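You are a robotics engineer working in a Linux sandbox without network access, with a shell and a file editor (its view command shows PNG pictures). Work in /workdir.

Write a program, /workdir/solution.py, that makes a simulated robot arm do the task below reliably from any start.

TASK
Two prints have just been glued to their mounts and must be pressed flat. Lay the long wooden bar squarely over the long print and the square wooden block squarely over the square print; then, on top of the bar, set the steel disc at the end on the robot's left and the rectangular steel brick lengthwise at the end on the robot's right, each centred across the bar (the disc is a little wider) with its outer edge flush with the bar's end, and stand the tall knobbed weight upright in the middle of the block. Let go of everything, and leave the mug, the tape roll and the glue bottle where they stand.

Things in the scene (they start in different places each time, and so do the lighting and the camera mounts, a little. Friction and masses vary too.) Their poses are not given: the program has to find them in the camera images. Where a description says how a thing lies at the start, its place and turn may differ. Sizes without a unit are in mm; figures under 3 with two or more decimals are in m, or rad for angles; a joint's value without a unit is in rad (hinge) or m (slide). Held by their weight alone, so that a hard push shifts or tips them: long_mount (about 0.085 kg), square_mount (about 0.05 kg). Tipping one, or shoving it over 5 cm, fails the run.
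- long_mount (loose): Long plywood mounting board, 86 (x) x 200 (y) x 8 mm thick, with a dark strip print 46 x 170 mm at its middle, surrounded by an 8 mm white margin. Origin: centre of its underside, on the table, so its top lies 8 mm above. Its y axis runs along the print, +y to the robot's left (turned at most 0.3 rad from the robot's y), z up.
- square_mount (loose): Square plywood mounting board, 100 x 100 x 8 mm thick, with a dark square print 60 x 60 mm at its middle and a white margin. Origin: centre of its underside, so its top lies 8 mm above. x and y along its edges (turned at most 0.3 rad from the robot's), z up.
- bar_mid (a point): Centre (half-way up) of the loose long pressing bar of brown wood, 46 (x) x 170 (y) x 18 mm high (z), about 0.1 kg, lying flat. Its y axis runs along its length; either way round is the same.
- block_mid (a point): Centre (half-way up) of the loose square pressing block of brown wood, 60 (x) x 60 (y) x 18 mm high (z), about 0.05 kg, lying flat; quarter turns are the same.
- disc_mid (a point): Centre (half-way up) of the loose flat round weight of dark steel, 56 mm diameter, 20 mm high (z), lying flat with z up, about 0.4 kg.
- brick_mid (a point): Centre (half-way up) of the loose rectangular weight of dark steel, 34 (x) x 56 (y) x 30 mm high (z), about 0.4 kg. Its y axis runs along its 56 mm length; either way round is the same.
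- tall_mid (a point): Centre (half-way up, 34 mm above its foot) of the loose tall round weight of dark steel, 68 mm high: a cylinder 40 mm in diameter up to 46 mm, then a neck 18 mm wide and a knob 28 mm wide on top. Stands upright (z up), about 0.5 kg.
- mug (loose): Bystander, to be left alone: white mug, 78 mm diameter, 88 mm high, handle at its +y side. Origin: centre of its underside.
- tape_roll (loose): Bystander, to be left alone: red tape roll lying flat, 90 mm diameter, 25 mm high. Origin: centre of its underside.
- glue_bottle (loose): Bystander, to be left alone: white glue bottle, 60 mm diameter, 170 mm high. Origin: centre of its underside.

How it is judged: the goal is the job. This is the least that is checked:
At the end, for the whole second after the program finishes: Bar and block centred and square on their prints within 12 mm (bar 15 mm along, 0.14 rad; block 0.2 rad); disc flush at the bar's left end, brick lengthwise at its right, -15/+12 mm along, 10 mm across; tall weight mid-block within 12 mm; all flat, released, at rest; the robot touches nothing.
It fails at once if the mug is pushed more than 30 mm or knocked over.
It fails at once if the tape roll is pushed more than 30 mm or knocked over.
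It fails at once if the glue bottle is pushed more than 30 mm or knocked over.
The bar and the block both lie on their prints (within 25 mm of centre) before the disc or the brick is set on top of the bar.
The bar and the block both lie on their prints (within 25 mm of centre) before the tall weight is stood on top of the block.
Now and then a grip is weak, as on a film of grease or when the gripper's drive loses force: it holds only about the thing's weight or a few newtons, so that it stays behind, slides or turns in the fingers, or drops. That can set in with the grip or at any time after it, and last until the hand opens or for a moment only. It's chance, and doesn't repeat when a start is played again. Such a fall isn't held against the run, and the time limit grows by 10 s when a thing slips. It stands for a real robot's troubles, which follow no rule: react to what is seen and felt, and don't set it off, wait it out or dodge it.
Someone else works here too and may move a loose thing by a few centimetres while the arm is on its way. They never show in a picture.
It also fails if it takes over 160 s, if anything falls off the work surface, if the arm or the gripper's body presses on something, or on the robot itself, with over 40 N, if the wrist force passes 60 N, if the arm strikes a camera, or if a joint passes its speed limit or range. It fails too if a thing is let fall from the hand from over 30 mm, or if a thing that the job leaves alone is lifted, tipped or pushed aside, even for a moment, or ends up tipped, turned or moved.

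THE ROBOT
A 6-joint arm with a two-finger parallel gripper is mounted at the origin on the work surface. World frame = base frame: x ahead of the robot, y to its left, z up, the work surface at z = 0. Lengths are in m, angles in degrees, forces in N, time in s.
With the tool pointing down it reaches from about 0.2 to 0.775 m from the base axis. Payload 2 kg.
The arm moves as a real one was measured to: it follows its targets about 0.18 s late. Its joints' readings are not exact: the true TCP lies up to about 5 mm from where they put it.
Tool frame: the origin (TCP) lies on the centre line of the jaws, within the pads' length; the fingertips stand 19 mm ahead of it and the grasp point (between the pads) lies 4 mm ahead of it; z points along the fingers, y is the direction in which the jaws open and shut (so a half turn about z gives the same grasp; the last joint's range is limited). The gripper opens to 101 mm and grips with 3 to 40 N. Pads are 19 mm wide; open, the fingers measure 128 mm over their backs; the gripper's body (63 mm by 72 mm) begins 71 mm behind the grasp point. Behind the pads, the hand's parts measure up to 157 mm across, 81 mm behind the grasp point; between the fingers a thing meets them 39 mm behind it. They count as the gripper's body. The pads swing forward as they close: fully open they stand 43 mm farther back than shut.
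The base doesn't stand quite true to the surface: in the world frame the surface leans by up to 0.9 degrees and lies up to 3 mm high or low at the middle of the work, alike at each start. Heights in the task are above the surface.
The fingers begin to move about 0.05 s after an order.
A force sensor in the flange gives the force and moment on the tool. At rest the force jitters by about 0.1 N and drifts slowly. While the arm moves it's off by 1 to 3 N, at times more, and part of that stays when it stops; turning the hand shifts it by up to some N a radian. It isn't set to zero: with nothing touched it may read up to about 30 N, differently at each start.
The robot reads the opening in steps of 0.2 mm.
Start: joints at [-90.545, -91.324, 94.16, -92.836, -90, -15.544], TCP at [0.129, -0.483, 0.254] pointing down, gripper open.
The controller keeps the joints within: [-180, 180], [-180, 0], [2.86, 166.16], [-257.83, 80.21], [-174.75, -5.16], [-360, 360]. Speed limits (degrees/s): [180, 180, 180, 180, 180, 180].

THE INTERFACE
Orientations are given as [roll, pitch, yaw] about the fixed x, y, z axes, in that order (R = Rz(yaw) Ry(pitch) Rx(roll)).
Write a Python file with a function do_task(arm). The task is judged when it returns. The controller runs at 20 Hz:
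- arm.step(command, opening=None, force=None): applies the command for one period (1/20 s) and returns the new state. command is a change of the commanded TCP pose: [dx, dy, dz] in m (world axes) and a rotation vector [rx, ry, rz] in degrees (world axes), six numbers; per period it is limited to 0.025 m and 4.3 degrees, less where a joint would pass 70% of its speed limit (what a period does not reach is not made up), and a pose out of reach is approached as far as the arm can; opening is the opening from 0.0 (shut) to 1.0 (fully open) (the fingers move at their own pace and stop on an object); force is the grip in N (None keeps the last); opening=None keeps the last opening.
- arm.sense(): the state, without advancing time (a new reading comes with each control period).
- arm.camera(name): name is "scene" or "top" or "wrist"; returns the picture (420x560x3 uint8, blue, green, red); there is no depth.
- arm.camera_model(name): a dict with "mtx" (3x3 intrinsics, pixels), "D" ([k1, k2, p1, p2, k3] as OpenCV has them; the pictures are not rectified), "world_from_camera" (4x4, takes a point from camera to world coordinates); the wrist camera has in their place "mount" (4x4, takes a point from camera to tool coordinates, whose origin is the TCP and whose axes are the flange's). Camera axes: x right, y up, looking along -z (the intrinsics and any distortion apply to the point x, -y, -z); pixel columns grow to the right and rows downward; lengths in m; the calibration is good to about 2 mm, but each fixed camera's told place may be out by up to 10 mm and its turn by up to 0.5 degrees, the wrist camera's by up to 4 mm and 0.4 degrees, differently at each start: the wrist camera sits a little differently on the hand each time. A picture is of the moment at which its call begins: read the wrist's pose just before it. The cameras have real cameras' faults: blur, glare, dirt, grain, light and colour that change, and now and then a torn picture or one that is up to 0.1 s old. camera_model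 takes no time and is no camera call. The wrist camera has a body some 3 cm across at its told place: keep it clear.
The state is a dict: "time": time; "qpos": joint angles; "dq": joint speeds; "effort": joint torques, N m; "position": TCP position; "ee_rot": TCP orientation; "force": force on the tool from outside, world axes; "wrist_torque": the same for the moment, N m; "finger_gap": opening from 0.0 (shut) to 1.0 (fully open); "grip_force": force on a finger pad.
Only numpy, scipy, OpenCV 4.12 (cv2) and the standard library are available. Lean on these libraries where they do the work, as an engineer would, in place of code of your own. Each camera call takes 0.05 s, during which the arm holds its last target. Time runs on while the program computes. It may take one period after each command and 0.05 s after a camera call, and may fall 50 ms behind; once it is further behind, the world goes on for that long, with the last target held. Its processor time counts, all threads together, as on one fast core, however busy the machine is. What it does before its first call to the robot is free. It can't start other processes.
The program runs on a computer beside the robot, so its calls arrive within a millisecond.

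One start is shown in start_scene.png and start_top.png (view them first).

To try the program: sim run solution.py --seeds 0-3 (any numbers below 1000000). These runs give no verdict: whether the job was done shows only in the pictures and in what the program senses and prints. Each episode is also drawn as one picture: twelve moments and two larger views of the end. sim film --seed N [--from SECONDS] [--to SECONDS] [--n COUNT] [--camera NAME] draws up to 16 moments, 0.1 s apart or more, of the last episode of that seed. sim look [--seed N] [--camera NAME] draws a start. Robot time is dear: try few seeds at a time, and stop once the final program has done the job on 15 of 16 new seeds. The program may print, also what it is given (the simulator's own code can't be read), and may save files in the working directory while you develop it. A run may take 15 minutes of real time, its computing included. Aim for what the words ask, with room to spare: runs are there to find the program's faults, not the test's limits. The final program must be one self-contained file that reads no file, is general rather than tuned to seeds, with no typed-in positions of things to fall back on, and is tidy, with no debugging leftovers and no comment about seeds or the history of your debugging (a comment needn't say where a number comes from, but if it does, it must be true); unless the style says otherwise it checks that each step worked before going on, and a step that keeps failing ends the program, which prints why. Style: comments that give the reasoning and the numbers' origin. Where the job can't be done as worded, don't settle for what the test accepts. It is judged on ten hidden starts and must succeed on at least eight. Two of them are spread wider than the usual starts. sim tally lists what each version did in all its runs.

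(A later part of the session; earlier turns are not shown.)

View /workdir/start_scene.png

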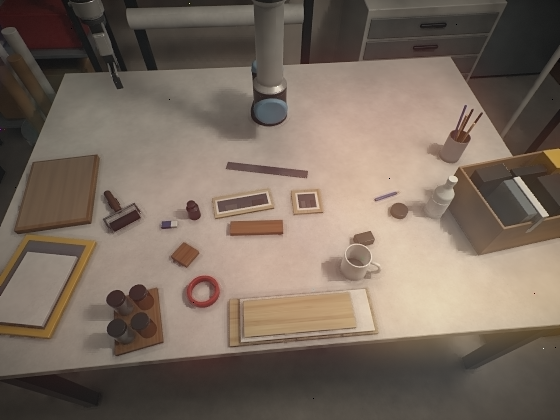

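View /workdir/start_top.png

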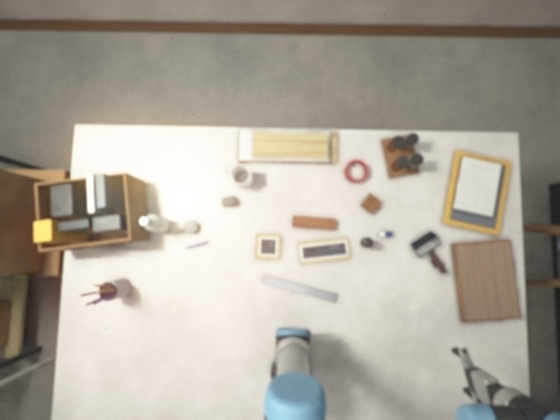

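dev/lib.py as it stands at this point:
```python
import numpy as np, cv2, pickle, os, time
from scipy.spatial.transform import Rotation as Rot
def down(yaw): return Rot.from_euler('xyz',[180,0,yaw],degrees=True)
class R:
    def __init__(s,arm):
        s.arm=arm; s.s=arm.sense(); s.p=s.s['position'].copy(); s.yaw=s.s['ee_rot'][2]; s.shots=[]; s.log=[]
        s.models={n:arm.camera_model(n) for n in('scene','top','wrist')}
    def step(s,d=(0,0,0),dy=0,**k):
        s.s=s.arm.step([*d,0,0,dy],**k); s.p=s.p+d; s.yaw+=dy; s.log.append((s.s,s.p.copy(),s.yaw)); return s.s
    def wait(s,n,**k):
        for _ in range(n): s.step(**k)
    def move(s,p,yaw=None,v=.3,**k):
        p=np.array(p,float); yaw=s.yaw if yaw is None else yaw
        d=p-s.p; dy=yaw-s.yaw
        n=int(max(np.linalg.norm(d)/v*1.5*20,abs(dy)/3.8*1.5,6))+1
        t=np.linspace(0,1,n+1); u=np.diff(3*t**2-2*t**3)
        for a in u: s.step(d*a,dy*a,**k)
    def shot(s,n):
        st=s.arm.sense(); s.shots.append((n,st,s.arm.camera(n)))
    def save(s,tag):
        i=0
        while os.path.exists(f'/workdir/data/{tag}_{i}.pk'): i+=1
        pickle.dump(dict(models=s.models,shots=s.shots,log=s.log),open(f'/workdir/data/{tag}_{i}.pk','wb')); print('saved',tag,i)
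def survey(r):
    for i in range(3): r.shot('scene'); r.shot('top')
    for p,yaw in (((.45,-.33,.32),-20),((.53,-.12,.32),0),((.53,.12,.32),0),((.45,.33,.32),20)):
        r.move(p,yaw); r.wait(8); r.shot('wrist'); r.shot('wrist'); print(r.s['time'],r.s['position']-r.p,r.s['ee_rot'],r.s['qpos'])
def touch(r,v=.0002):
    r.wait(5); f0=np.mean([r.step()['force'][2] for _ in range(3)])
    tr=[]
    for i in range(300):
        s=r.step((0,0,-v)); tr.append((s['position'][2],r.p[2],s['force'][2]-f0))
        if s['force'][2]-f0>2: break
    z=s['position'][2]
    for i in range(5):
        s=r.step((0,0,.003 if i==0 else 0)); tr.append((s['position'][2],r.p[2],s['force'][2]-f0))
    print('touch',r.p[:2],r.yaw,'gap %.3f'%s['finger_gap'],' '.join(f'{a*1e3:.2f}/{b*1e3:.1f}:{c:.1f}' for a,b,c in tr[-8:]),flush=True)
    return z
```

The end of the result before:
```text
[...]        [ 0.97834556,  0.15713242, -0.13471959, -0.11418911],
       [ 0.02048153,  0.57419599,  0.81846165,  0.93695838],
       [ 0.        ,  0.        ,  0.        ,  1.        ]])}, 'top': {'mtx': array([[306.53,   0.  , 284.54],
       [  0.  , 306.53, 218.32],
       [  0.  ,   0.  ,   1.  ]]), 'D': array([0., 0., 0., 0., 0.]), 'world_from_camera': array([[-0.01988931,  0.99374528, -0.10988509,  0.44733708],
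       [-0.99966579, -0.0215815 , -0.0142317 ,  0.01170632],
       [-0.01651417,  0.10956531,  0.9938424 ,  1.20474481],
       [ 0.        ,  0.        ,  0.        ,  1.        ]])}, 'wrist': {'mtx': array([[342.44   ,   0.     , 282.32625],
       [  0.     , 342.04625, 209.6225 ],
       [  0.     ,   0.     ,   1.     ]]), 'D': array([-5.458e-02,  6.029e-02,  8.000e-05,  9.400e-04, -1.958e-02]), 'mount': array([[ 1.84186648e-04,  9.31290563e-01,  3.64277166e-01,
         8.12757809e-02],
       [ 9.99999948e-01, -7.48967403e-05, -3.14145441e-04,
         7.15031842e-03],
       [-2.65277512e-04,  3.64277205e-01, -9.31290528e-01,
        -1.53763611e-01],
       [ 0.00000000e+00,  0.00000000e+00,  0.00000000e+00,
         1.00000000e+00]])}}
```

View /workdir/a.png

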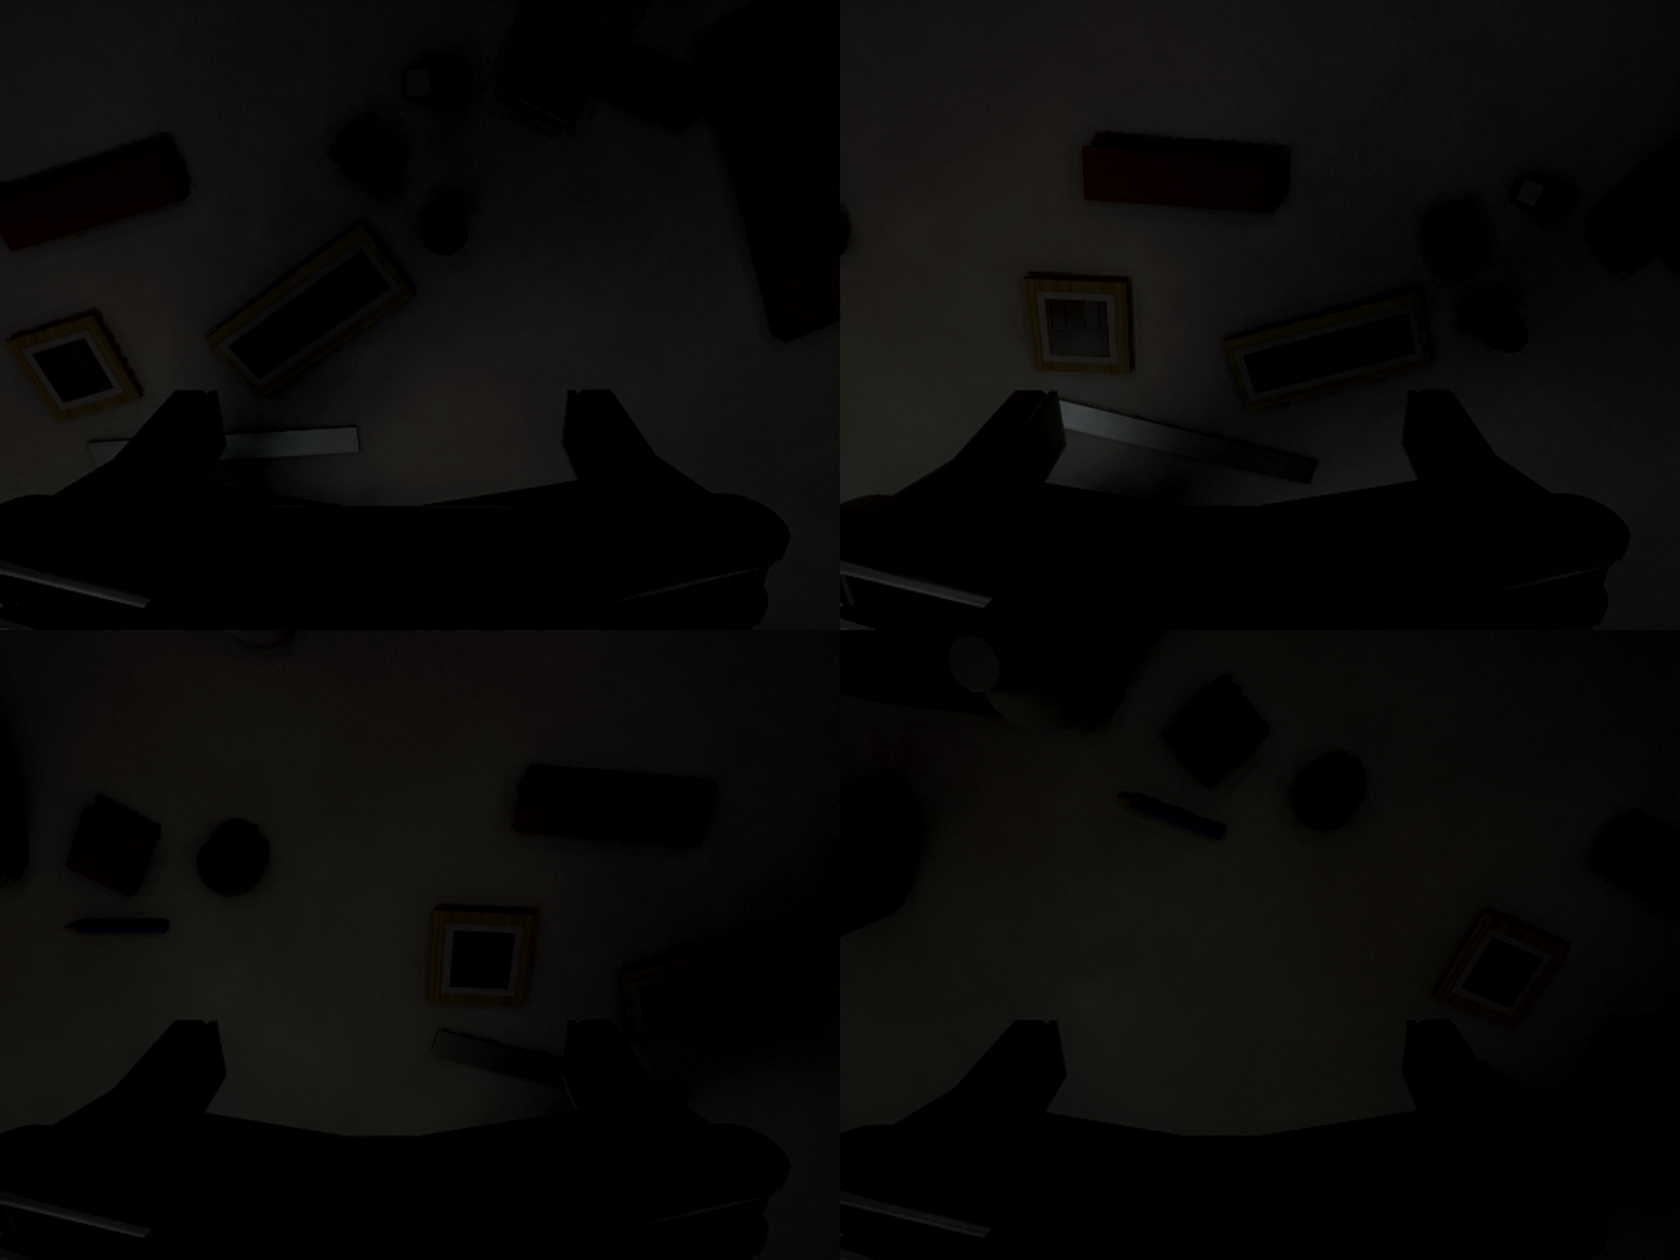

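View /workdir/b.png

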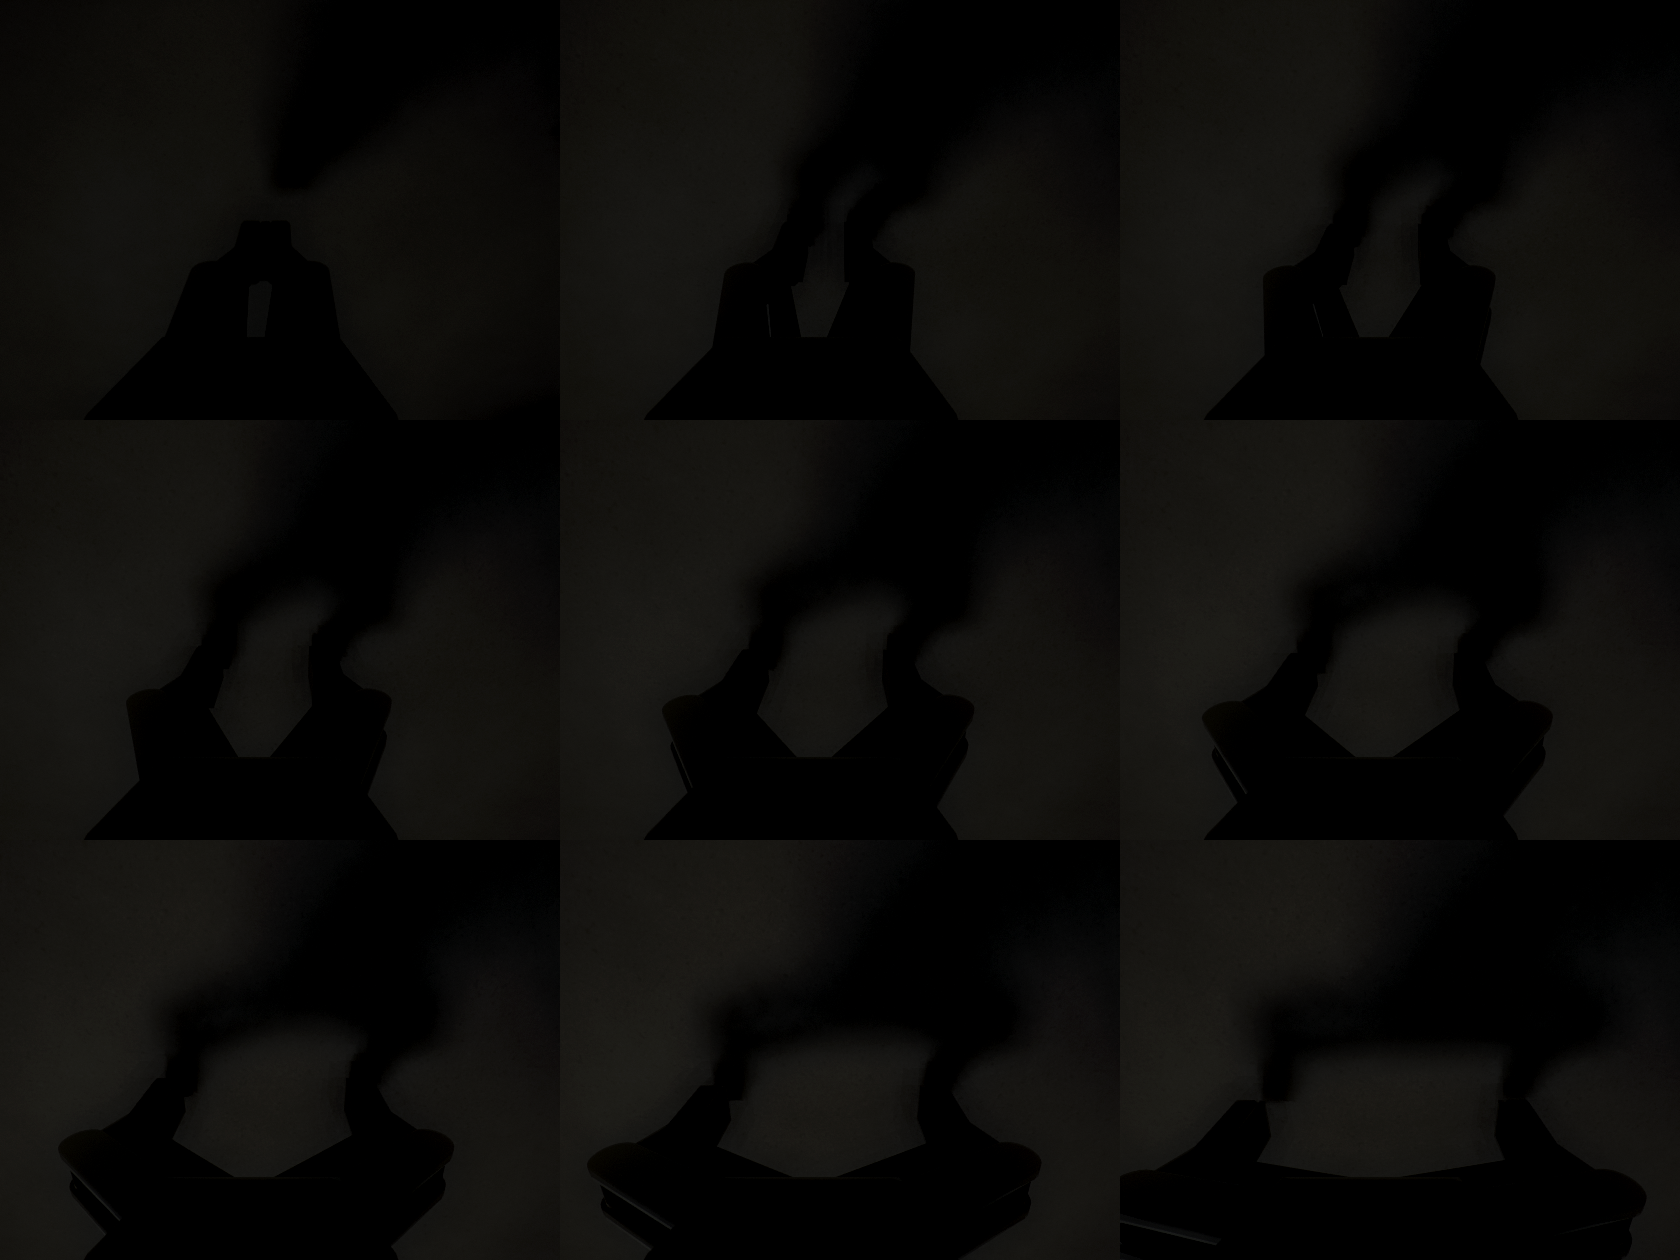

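```bash
cd /workdir; for s in $(seq 0 23); do sim look --seed $s --camera wrist >/dev/null; done; python3 -c "
import cv2,numpy as np,pickle
w=[cv2.imread(f'pics/look_{i}.png') for i in range(14,38)]
print([int(np.median(x[:250])) for x in w])
w=[cv2.resize(x,None,fx=.5,fy=.5,interpolation=cv2.INTER_AREA) for x in w]
cv2.imwrite('b.png',np.vstack([np.hstack(w[i:i+6]) for i in (0,6,12,18)]))
d=pickle.load(open('data/s_0.pk','rb'))
print([(s[0],int(np.median(s[2][:250]))) for s in d['shots']])
w=[s[2] for s in d['shots'] if s[0]=='wrist']
w=[(np.sqrt(np.clip((w[i].astype(float)+w[i+1])/2/60,0,1))*255).astype('uint8') for i in (0,2,4,6)]
cv2.imwrite('a.png',cv2.resize(np.vstack([np.hstack(w[:2]),np.hstack(w[2:])]),None,fx=1.5,fy=1.5,interpolation=cv2.INTER_CUBIC))
"
```

View /workdir/a.png

View /workdir/b.png

```text
[158, 9, 119, 62, 132, 12, 128, 77, 113, 114, 131, 143, 13, 122, 114, 145, 123, 34, 21, 23, 12, 10, 10, 194]
[('scene', 115), ('top', 67), ('scene', 114), ('top', 67), ('scene', 115), ('top', 67), ('wrist', 10), ('wrist', 10), ('wrist', 15), ('wrist', 15), ('wrist', 11), ('wrist', 11), ('wrist', 9), ('wrist', 9)]
```

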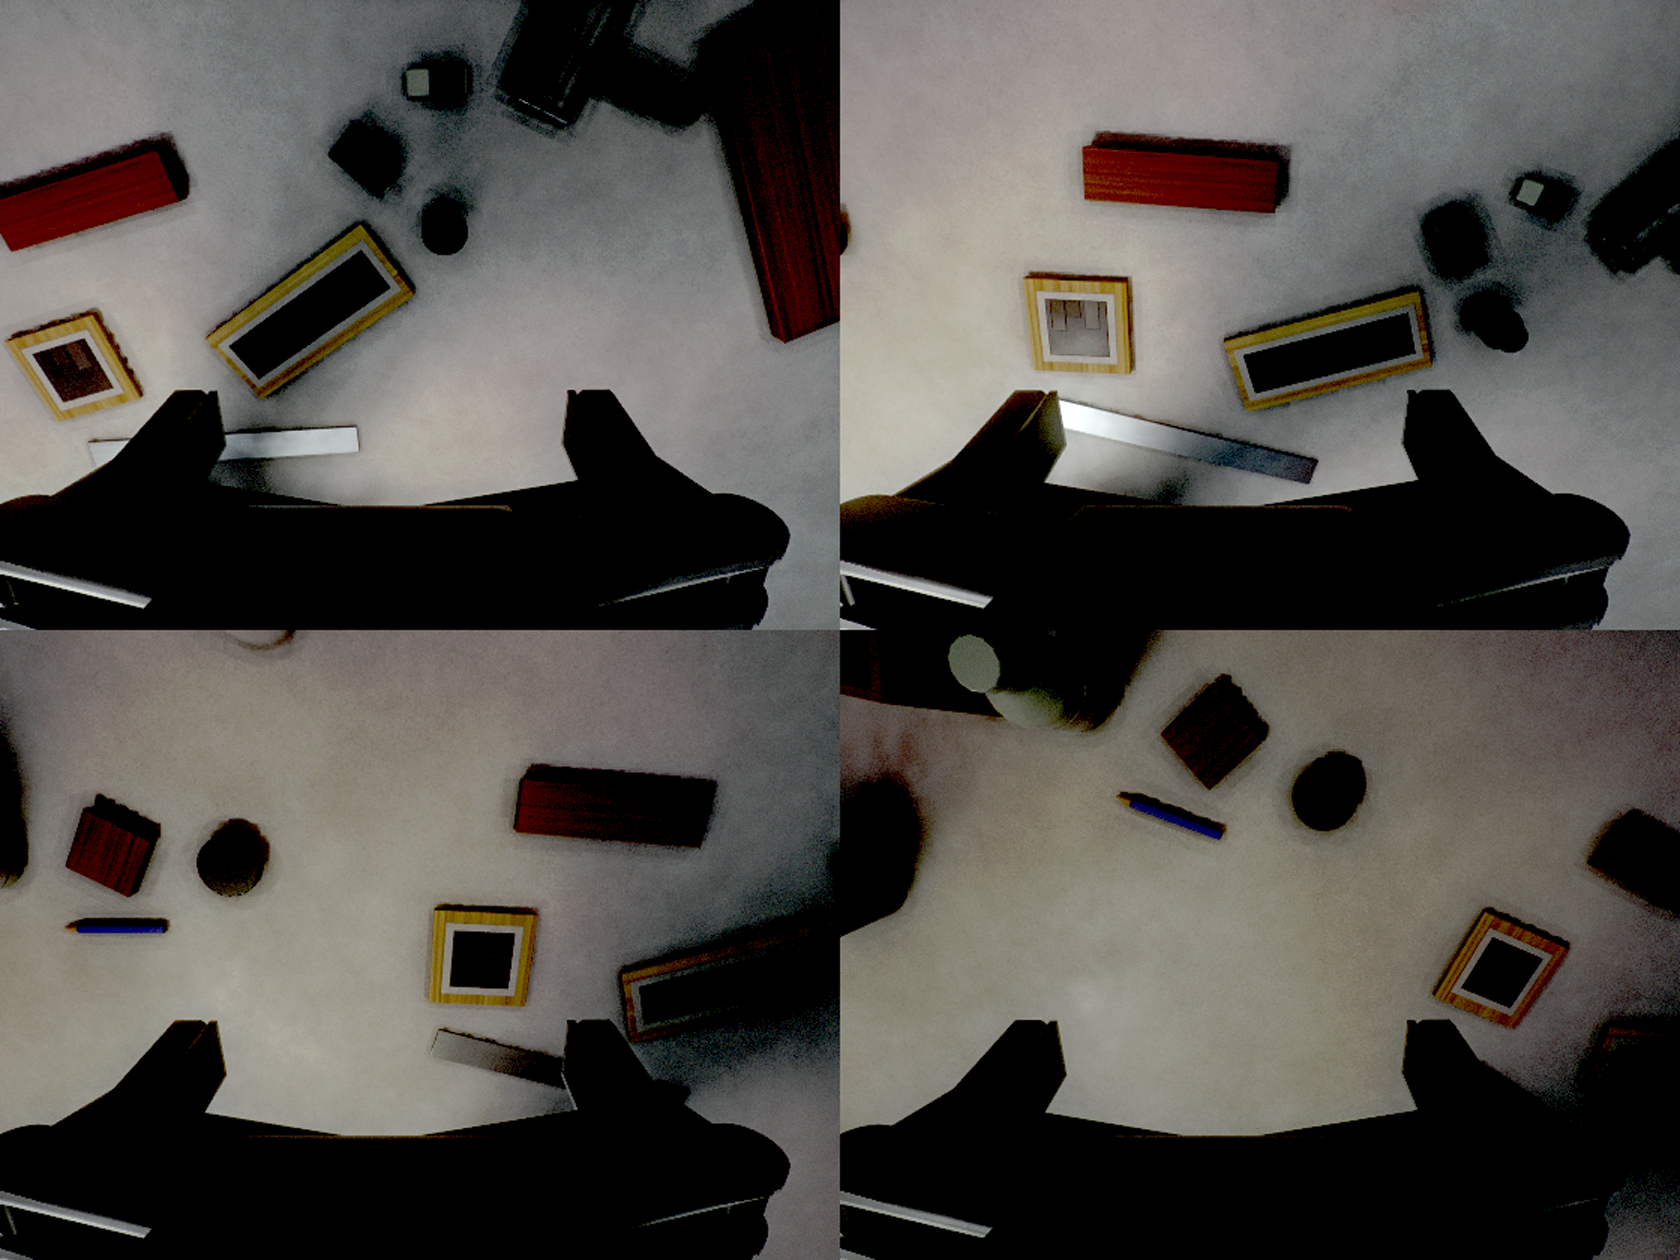

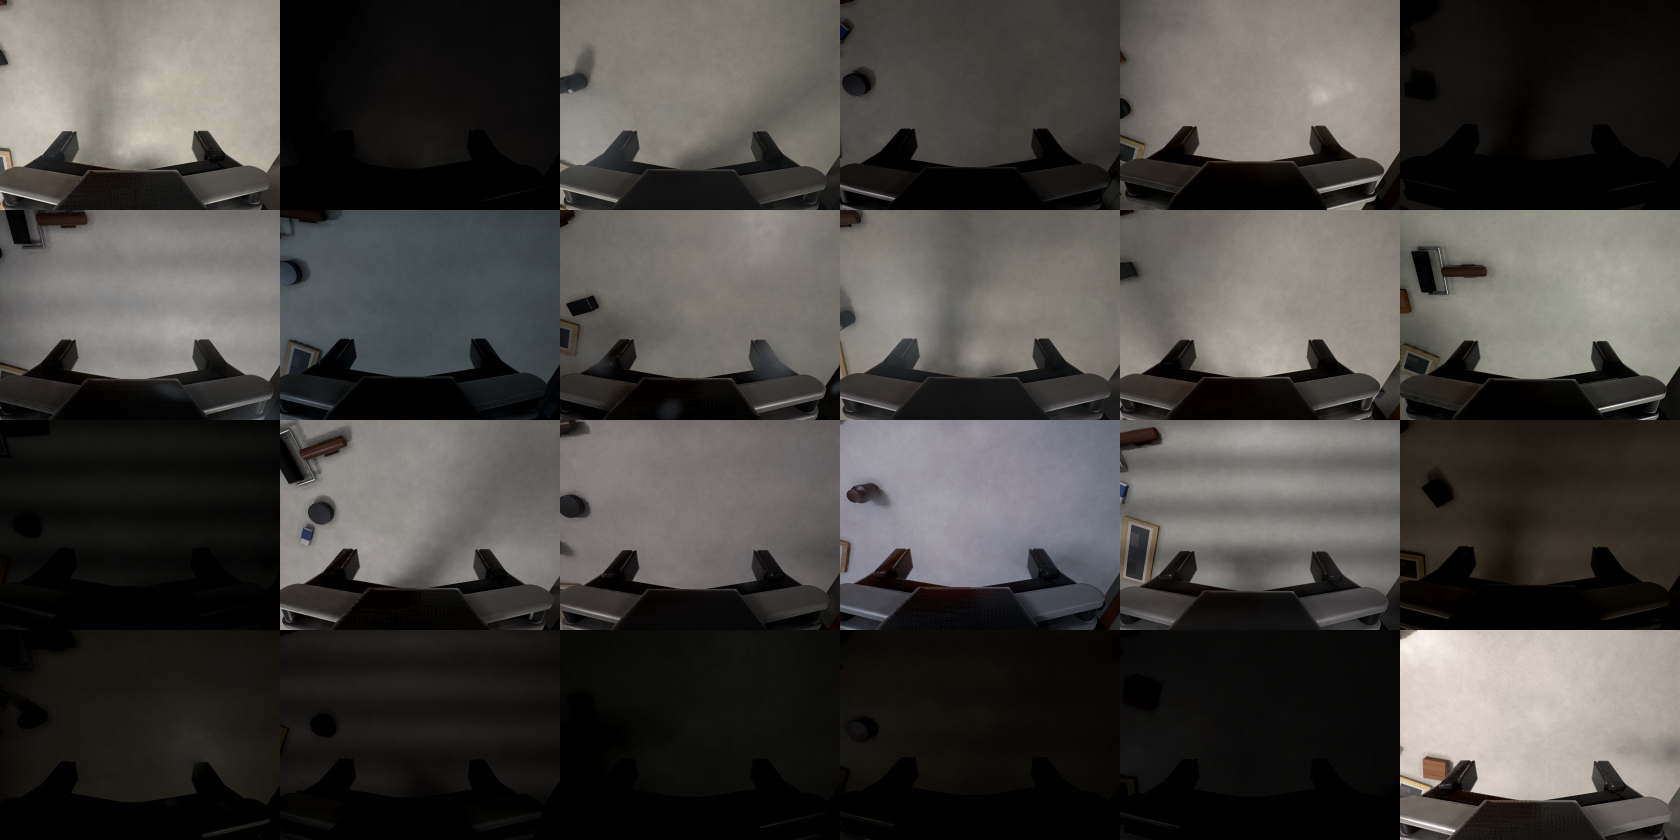

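```bash
cd /workdir; python3 - <<'E'
s=open('dev/lib.py').read()
a=s.index('def survey'); b=s.index('def touch')
s=s[:a]+'''def survey(r):
    for i in range(5): r.shot('scene')
    for i in range(3): r.shot('top')
    for p,yaw in (((.48,-.33,.32),-80),((.57,-.25,.32),-15),((.60,0,.32),0),((.53,.36,.32),15),((.48,.25,.32),90)):
        r.move(p,yaw,opening=0); r.wait(8); r.shot('wrist'); r.shot('wrist'); r.shot('wrist')
'''+s[b:]
open('dev/lib.py','w').write(s)
E
rm data/s_0.pk
cat dev/lib.py > dev/p1.py; cat >> dev/p1.py <<'E'
def do_task(arm):
    np.set_printoptions(precision=4,suppress=True,linewidth=150)
    r=R(arm); survey(r); r.save('s')
    for x,y in ((.25,.28),(.22,-.3)):
        r.move((x,y,.25),0); r.move((x,y,.029)); touch(r); r.move((x,y,.25))
E
for s in 2 4 5 ; do sim run dev/p1.py --seeds $s; done
cat dev/lib.py > dev/p2.py; cat >> dev/p2.py <<'E'
def do_task(arm):
    np.set_printoptions(precision=4,suppress=True,linewidth=150)
    r=R(arm); survey(r); r.save('s')
    for x,y in ((.33,.33),(.62,.12),(.68,-.05),(.62,-.22),(.3,-.35),(.6,.36)):
        r.move((x,y,.2),0); r.move((x,y,.031)); touch(r); r.move((x,y,.2))
E
sim run dev/p2.py --seeds 1
cat dev/lib.py > dev/p3.py; cat >> dev/p3.py <<'E'
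def do_task(arm):
    r=R(arm); survey(r); r.save('s')
E
for s in 3 12 16 20 22 23; do sim run dev/p3.py --seeds $s; done
```

```text
seed 2: ran (31.25 s)
  peaks (forces smoothed over 0.04 s; joint_speed as a share of its limit): {'wrist_N': 10.36, 'joint_speed': 0.47}
  printed:
    saved s 0
    touch [0.25 0.28] -5.051514762044462e-15 gap -0.000 17.09/16.4:-0.2 16.92/16.2:0.1 16.71/16.0:2.4 16.60/19.0:8.9 16.81/19.0:-0.8 17.37/19.0:0.0 17.96/19.0:0.1 18.40/19.0:-0.1
    touch [ 0.22 -0.3 ] -2.465190328815662e-31 gap -0.000 10.50/9.8:-0.4 10.30/9.6:-0.1 10.14/9.4:6.1 10.10/12.4:12.7 10.28/12.4:0.3 10.81/12.4:-0.3 11.36/12.4:0.0 11.79/12.4:-0.3
seed 2 drawn, picture: /workdir/pics/film_4_2.png
1 run
seed 4: ran (31.25 s)
  peaks (forces smoothed over 0.04 s; joint_speed as a share of its limit): {'wrist_N': 10.28, 'joint_speed': 0.47}
  printed:
    saved s 1
    touch [0.25 0.28] -5.051514762044462e-15 gap -0.000 17.10/16.4:0.1 16.92/16.2:0.4 16.71/16.0:2.6 16.62/19.0:9.4 16.81/19.0:0.1 17.40/19.0:0.4 17.97/19.0:0.5 18.39/19.0:-0.1
    touch [ 0.22 -0.3 ] -2.465190328815662e-31 gap -0.000 10.50/9.8:0.2 10.30/9.6:0.1 10.15/9.4:5.9 10.09/12.4:12.7 10.27/12.4:0.8 10.80/12.4:0.1 11.38/12.4:0.2 11.78/12.4:-0.0
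seed 4 drawn, picture: /workdir/pics/film_5_4.png
1 run
seed 5: ran (31.25 s)
  peaks (forces smoothed over 0.04 s; joint_speed as a share of its limit): {'wrist_N': 11.07, 'joint_speed': 0.47}
  printed:
    saved s 2
    touch [0.25 0.28] -5.051514762044462e-15 gap -0.000 17.08/16.4:0.4 16.88/16.2:0.0 16.69/16.0:3.3 16.61/19.0:9.6 16.80/19.0:-0.9 17.35/19.0:-0.3 17.96/19.0:0.0 18.38/19.0:-0.5
    touch [ 0.22 -0.3 ] -2.465190328815662e-31 gap -0.000 10.46/9.8:-0.4 10.27/9.6:0.1 10.13/9.4:7.0 10.09/12.4:13.3 10.26/12.4:0.4 10.78/12.4:-0.2 11.34/12.4:0.2 11.77/12.4:0.0
seed 5 drawn, picture: /workdir/pics/film_6_5.png
1 run
seed 1: ran (60.65 s)
  peaks (forces smoothed over 0.04 s; joint_speed as a share of its limit): {'wrist_N': 8.12, 'joint_speed': 0.48}
  printed:
    saved s 3
    touch [0.33 0.33] -5.051514762044462e-15 gap -0.000 18.48/17.8:0.1 18.31/17.6:0.3 18.13/17.4:5.2 18.10/20.4:9.5 18.28/20.4:0.0 18.79/20.4:-0.2 19.37/20.4:-0.3 19.78/20.4:0.1
    touch [0.62 0.12] 1.2079432611196743e-30 gap -0.000 18.70/18.0:-0.0 18.51/17.8:0.1 18.38/17.6:4.3 18.37/20.6:6.6 18.51/20.6:-0.1 19.00/20.6:0.0 19.55/20.6:0.2 19.99/20.6:0.1
    touch [ 0.68 -0.05] 1.970575965456774e-46 gap -0.000 17.47/16.8:0.2 17.28/16.6:0.3 17.14/16.4:3.4 17.10/19.4:5.1 17.26/19.4:-0.1 17.80/19.4:0.0 18.36/19.4:0.3 18.78/19.4:0.2
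    touch [ 0.62 -0.22] -2.4308653429145085e-62 gap -0.000 15.08/14.4:0.3 14.89/14.2:0.7 14.78/14.0:4.7 14.77/17.0:6.7 14.93/17.0:0.4 15.37/17.0:-0.0 15.98/17.0:0.1 16.37/17.0:0.0
    touch [ 0.3  -0.35] 3.2385632081604167e-78 gap -0.000 10.88/10.2:0.6 10.69/10.0:0.3 10.54/9.8:5.4 10.52/12.8:10.4 10.68/12.8:0.5 11.19/12.8:0.1 11.75/12.8:-0.1 12.18/12.8:0.1
    touch [0.6  0.36] 2.3970182936024055e-94 gap -0.000 21.48/20.8:0.5 21.26/20.6:1.4 21.24/20.4:4.0 21.17/23.4:6.0 21.37/23.4:0.1 21.82/23.4:0.1 22.36/23.4:-0.2 22.80/23.4:0.1
seed 1 drawn, picture: /workdir/pics/film_7_1.png
1 run
seed 3: ran (12.35 s)
  peaks (forces smoothed over 0.04 s; joint_speed as a share of its limit): {'wrist_N': 0.77, 'joint_speed': 0.45}
  printed:
    saved s 4
seed 3 drawn, picture: /workdir/pics/film_8_3.png
1 run
seed 12: ran (12.35 s)
  peaks (forces smoothed over 0.04 s; joint_speed as a share of its limit): {'wrist_N': 0.77, 'joint_speed': 0.45}
  printed:
    saved s 5
seed 12 drawn, picture: /workdir/pics/film_9_12.png
1 run
seed 16: ran (12.35 s)
  peaks (forces smoothed over 0.04 s; joint_speed as a share of its limit): {'wrist_N': 0.77, 'joint_speed': 0.45}
  printed:
    saved s 6
seed 16 drawn, picture: /workdir/pics/film_10_16.png
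1 run
seed 20: ran (12.35 s)
  peaks (forces smoothed over 0.04 s; joint_speed as a share of its limit): {'wrist_N': 0.77, 'joint_speed': 0.45}
  printed:
    saved s 7
seed 20 drawn, picture: /workdir/pics/film_11_20.png
1 run
seed 22: ran (12.35 s)
  peaks (forces smoothed over 0.04 s; joint_speed as a share of its limit): {'wrist_N': 0.77, 'joint_speed': 0.45}
  printed:
    saved s 8
seed 22 drawn, picture: /workdir/pics/film_12_22.png
1 run
seed 23: ran (12.35 s)
  peaks (forces smoothed over 0.04 s; joint_speed as a share of its limit): {'wrist_N': 0.77, 'joint_speed': 0.45}
  printed:
    saved s 9
seed 23 drawn, picture: /workdir/pics/film_13_23.png
1 run
```

```bash
cd /workdir; python3 -c "
import cv2,numpy as np,pickle
P=np.array([(.25,.28,16.78),(.22,-.3,10.25),(.33,.33,18.25),(.62,.12,18.48),(.68,-.05,17.25),(.62,-.22,14.9),(.3,-.35,10.66),(.6,.36,21.3)])
A=np.c_[np.ones(8),P[:,0]-.5,P[:,1]];c=np.linalg.lstsq(A,P[:,2]-19,rcond=None)[0];print(c,A@c-P[:,2]+19)
def g(L):
    x=np.mean(L,0); return (np.clip(x/np.percentile(x,97),0,1)**.7*255).astype('uint8')
S=[];T=[]
for i in range(10):
    d=pickle.load(open(f'data/s_{i}.pk','rb'))
    sh=lambda n:[s[2] for s in d['shots'] if s[0]==n]
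    S.append(cv2.resize(g(sh('scene'))[130:330,70:490],None,fx=2.2,fy=2.2,interpolation=cv2.INTER_CUBIC))
    w=sh('wrist');w=[g(w[j:j+3]) for j in range(0,15,3)]
    cv2.imwrite(f'data/w{i}.png',np.vstack([np.hstack(w[:3]),np.hstack(w[3:]+[g(sh('top'))])]))
cv2.imwrite('a.png',np.vstack([np.hstack(S[i:i+2]) for i in (0,2,4)]))
cv2.imwrite('b.png',np.vstack([np.hstack(S[i:i+2]) for i in (6,8)]))
"
```

View /workdir/a.png

View /workdir/b.png

View /workdir/data/w1.png

View /workdir/data/w7.png

```text
[-2.80483423  9.34499629 10.9398377 ] [ 0.14207126  0.0466155  -0.03333716  0.14934585  0.08027322  0.00980103
 -0.16277668 -0.23199303]
```

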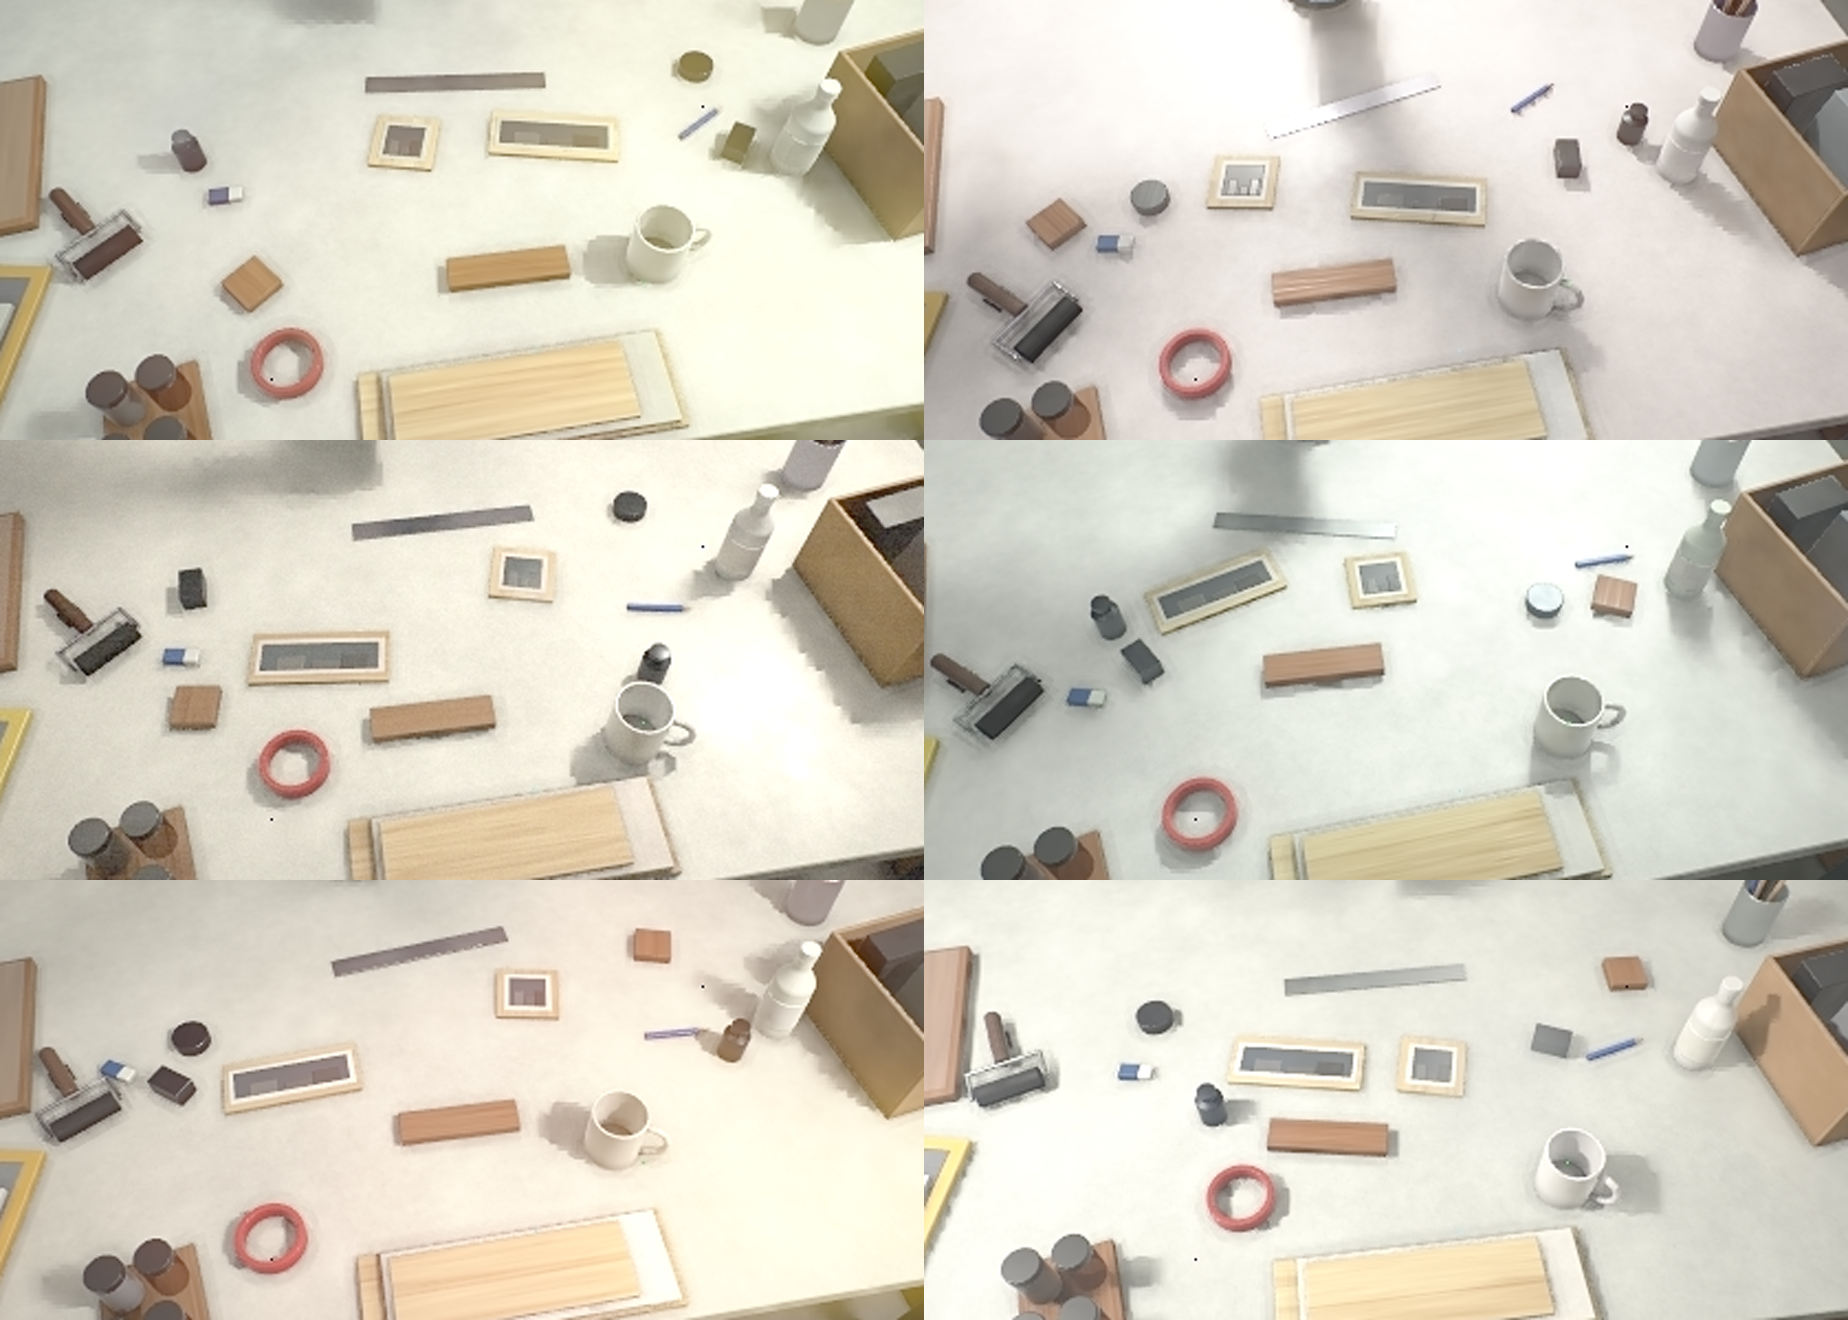

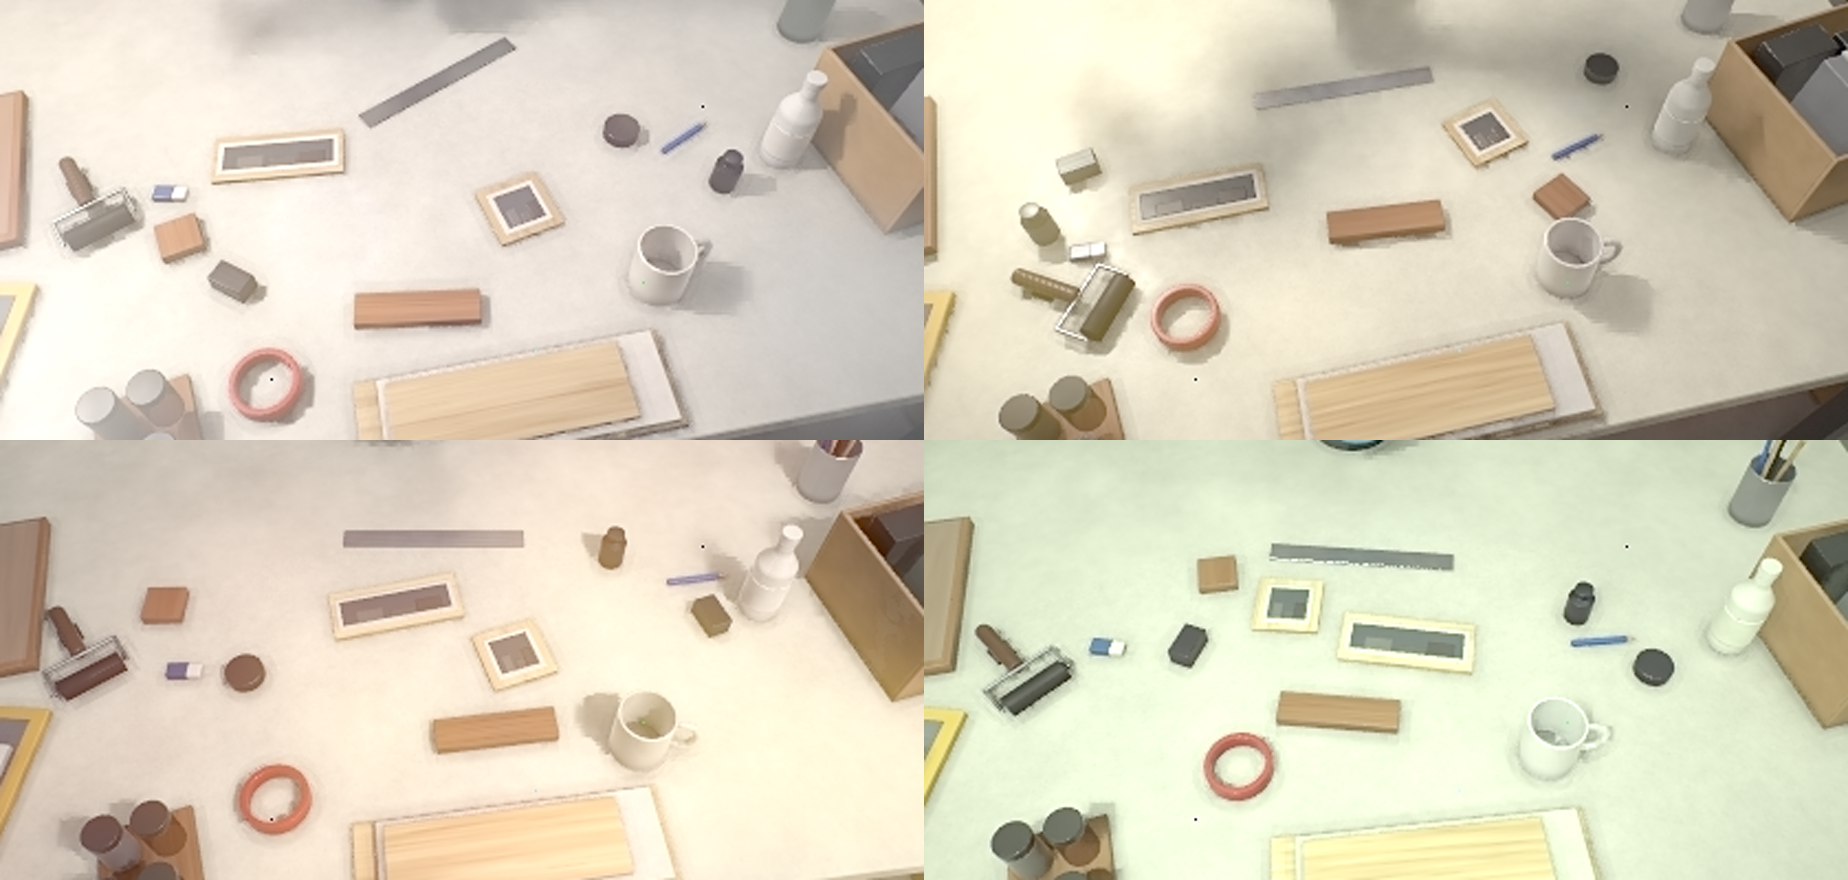

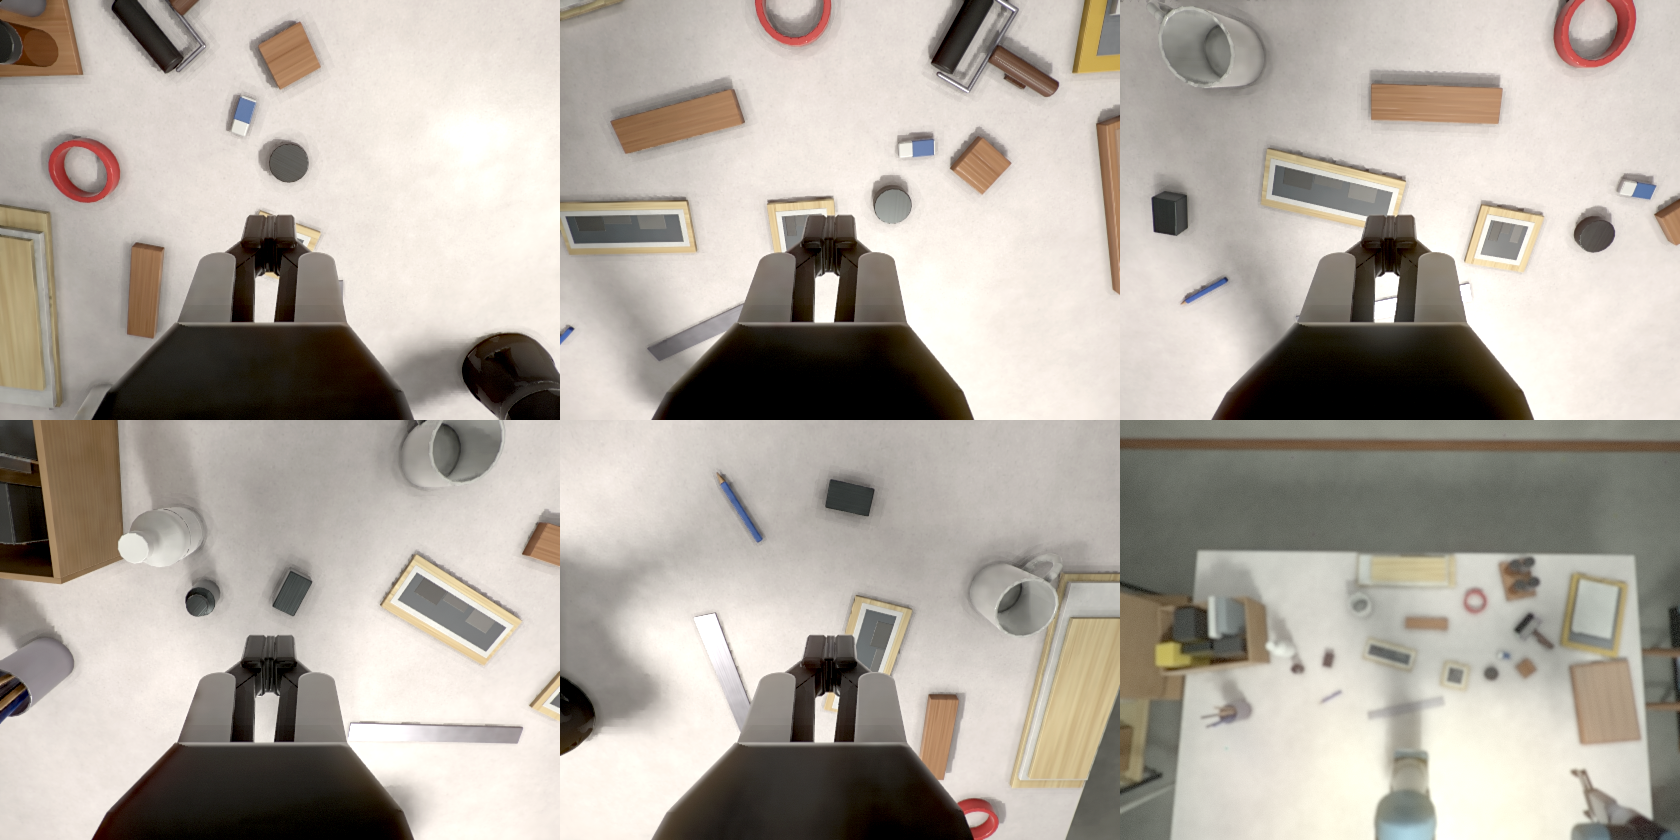

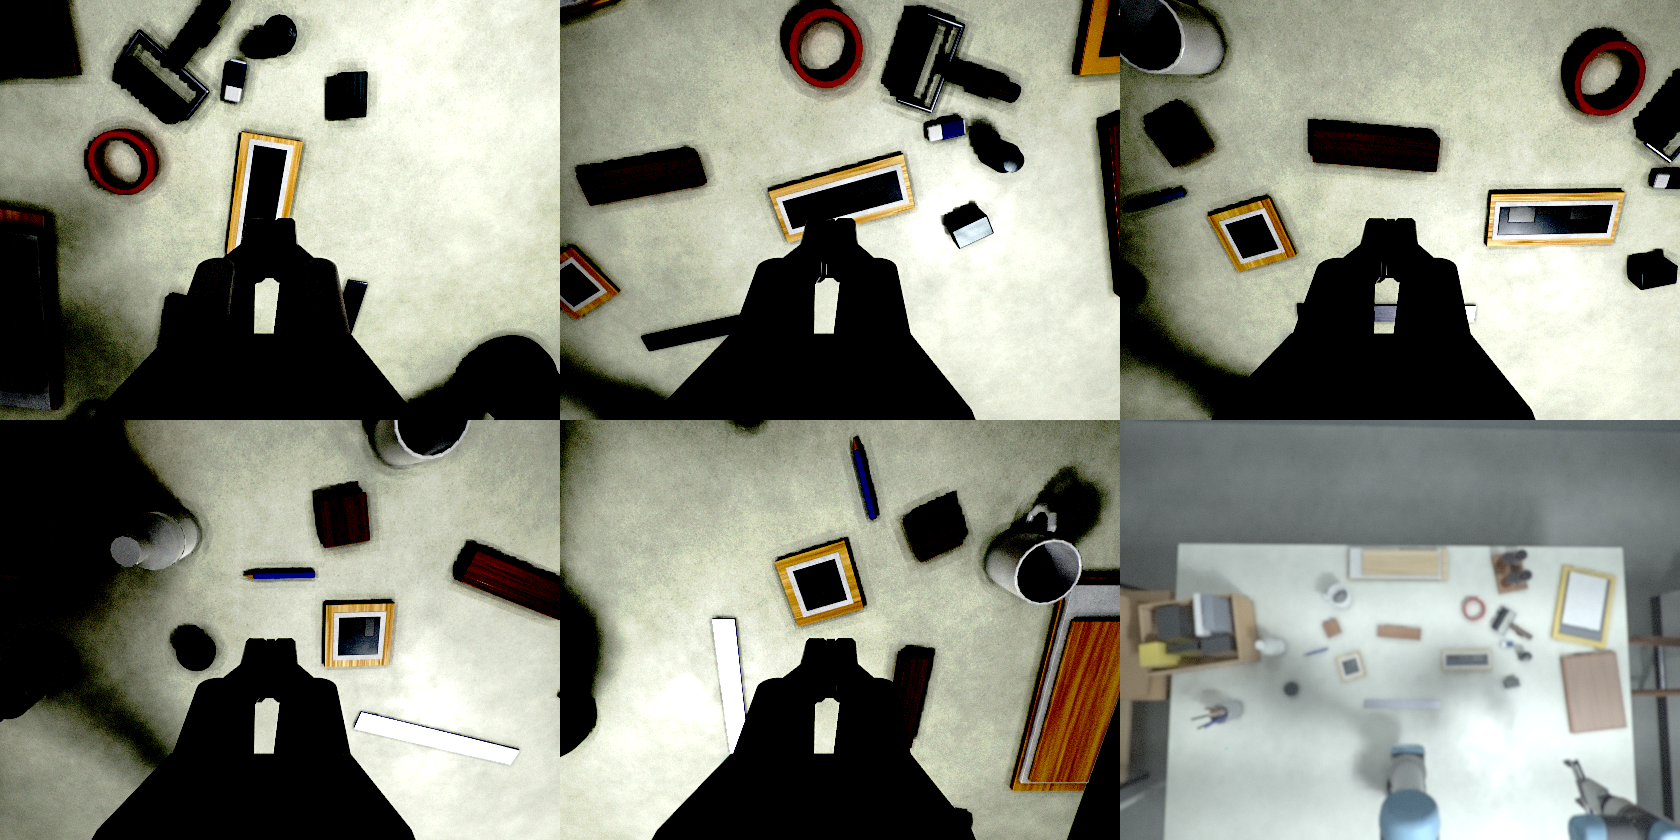

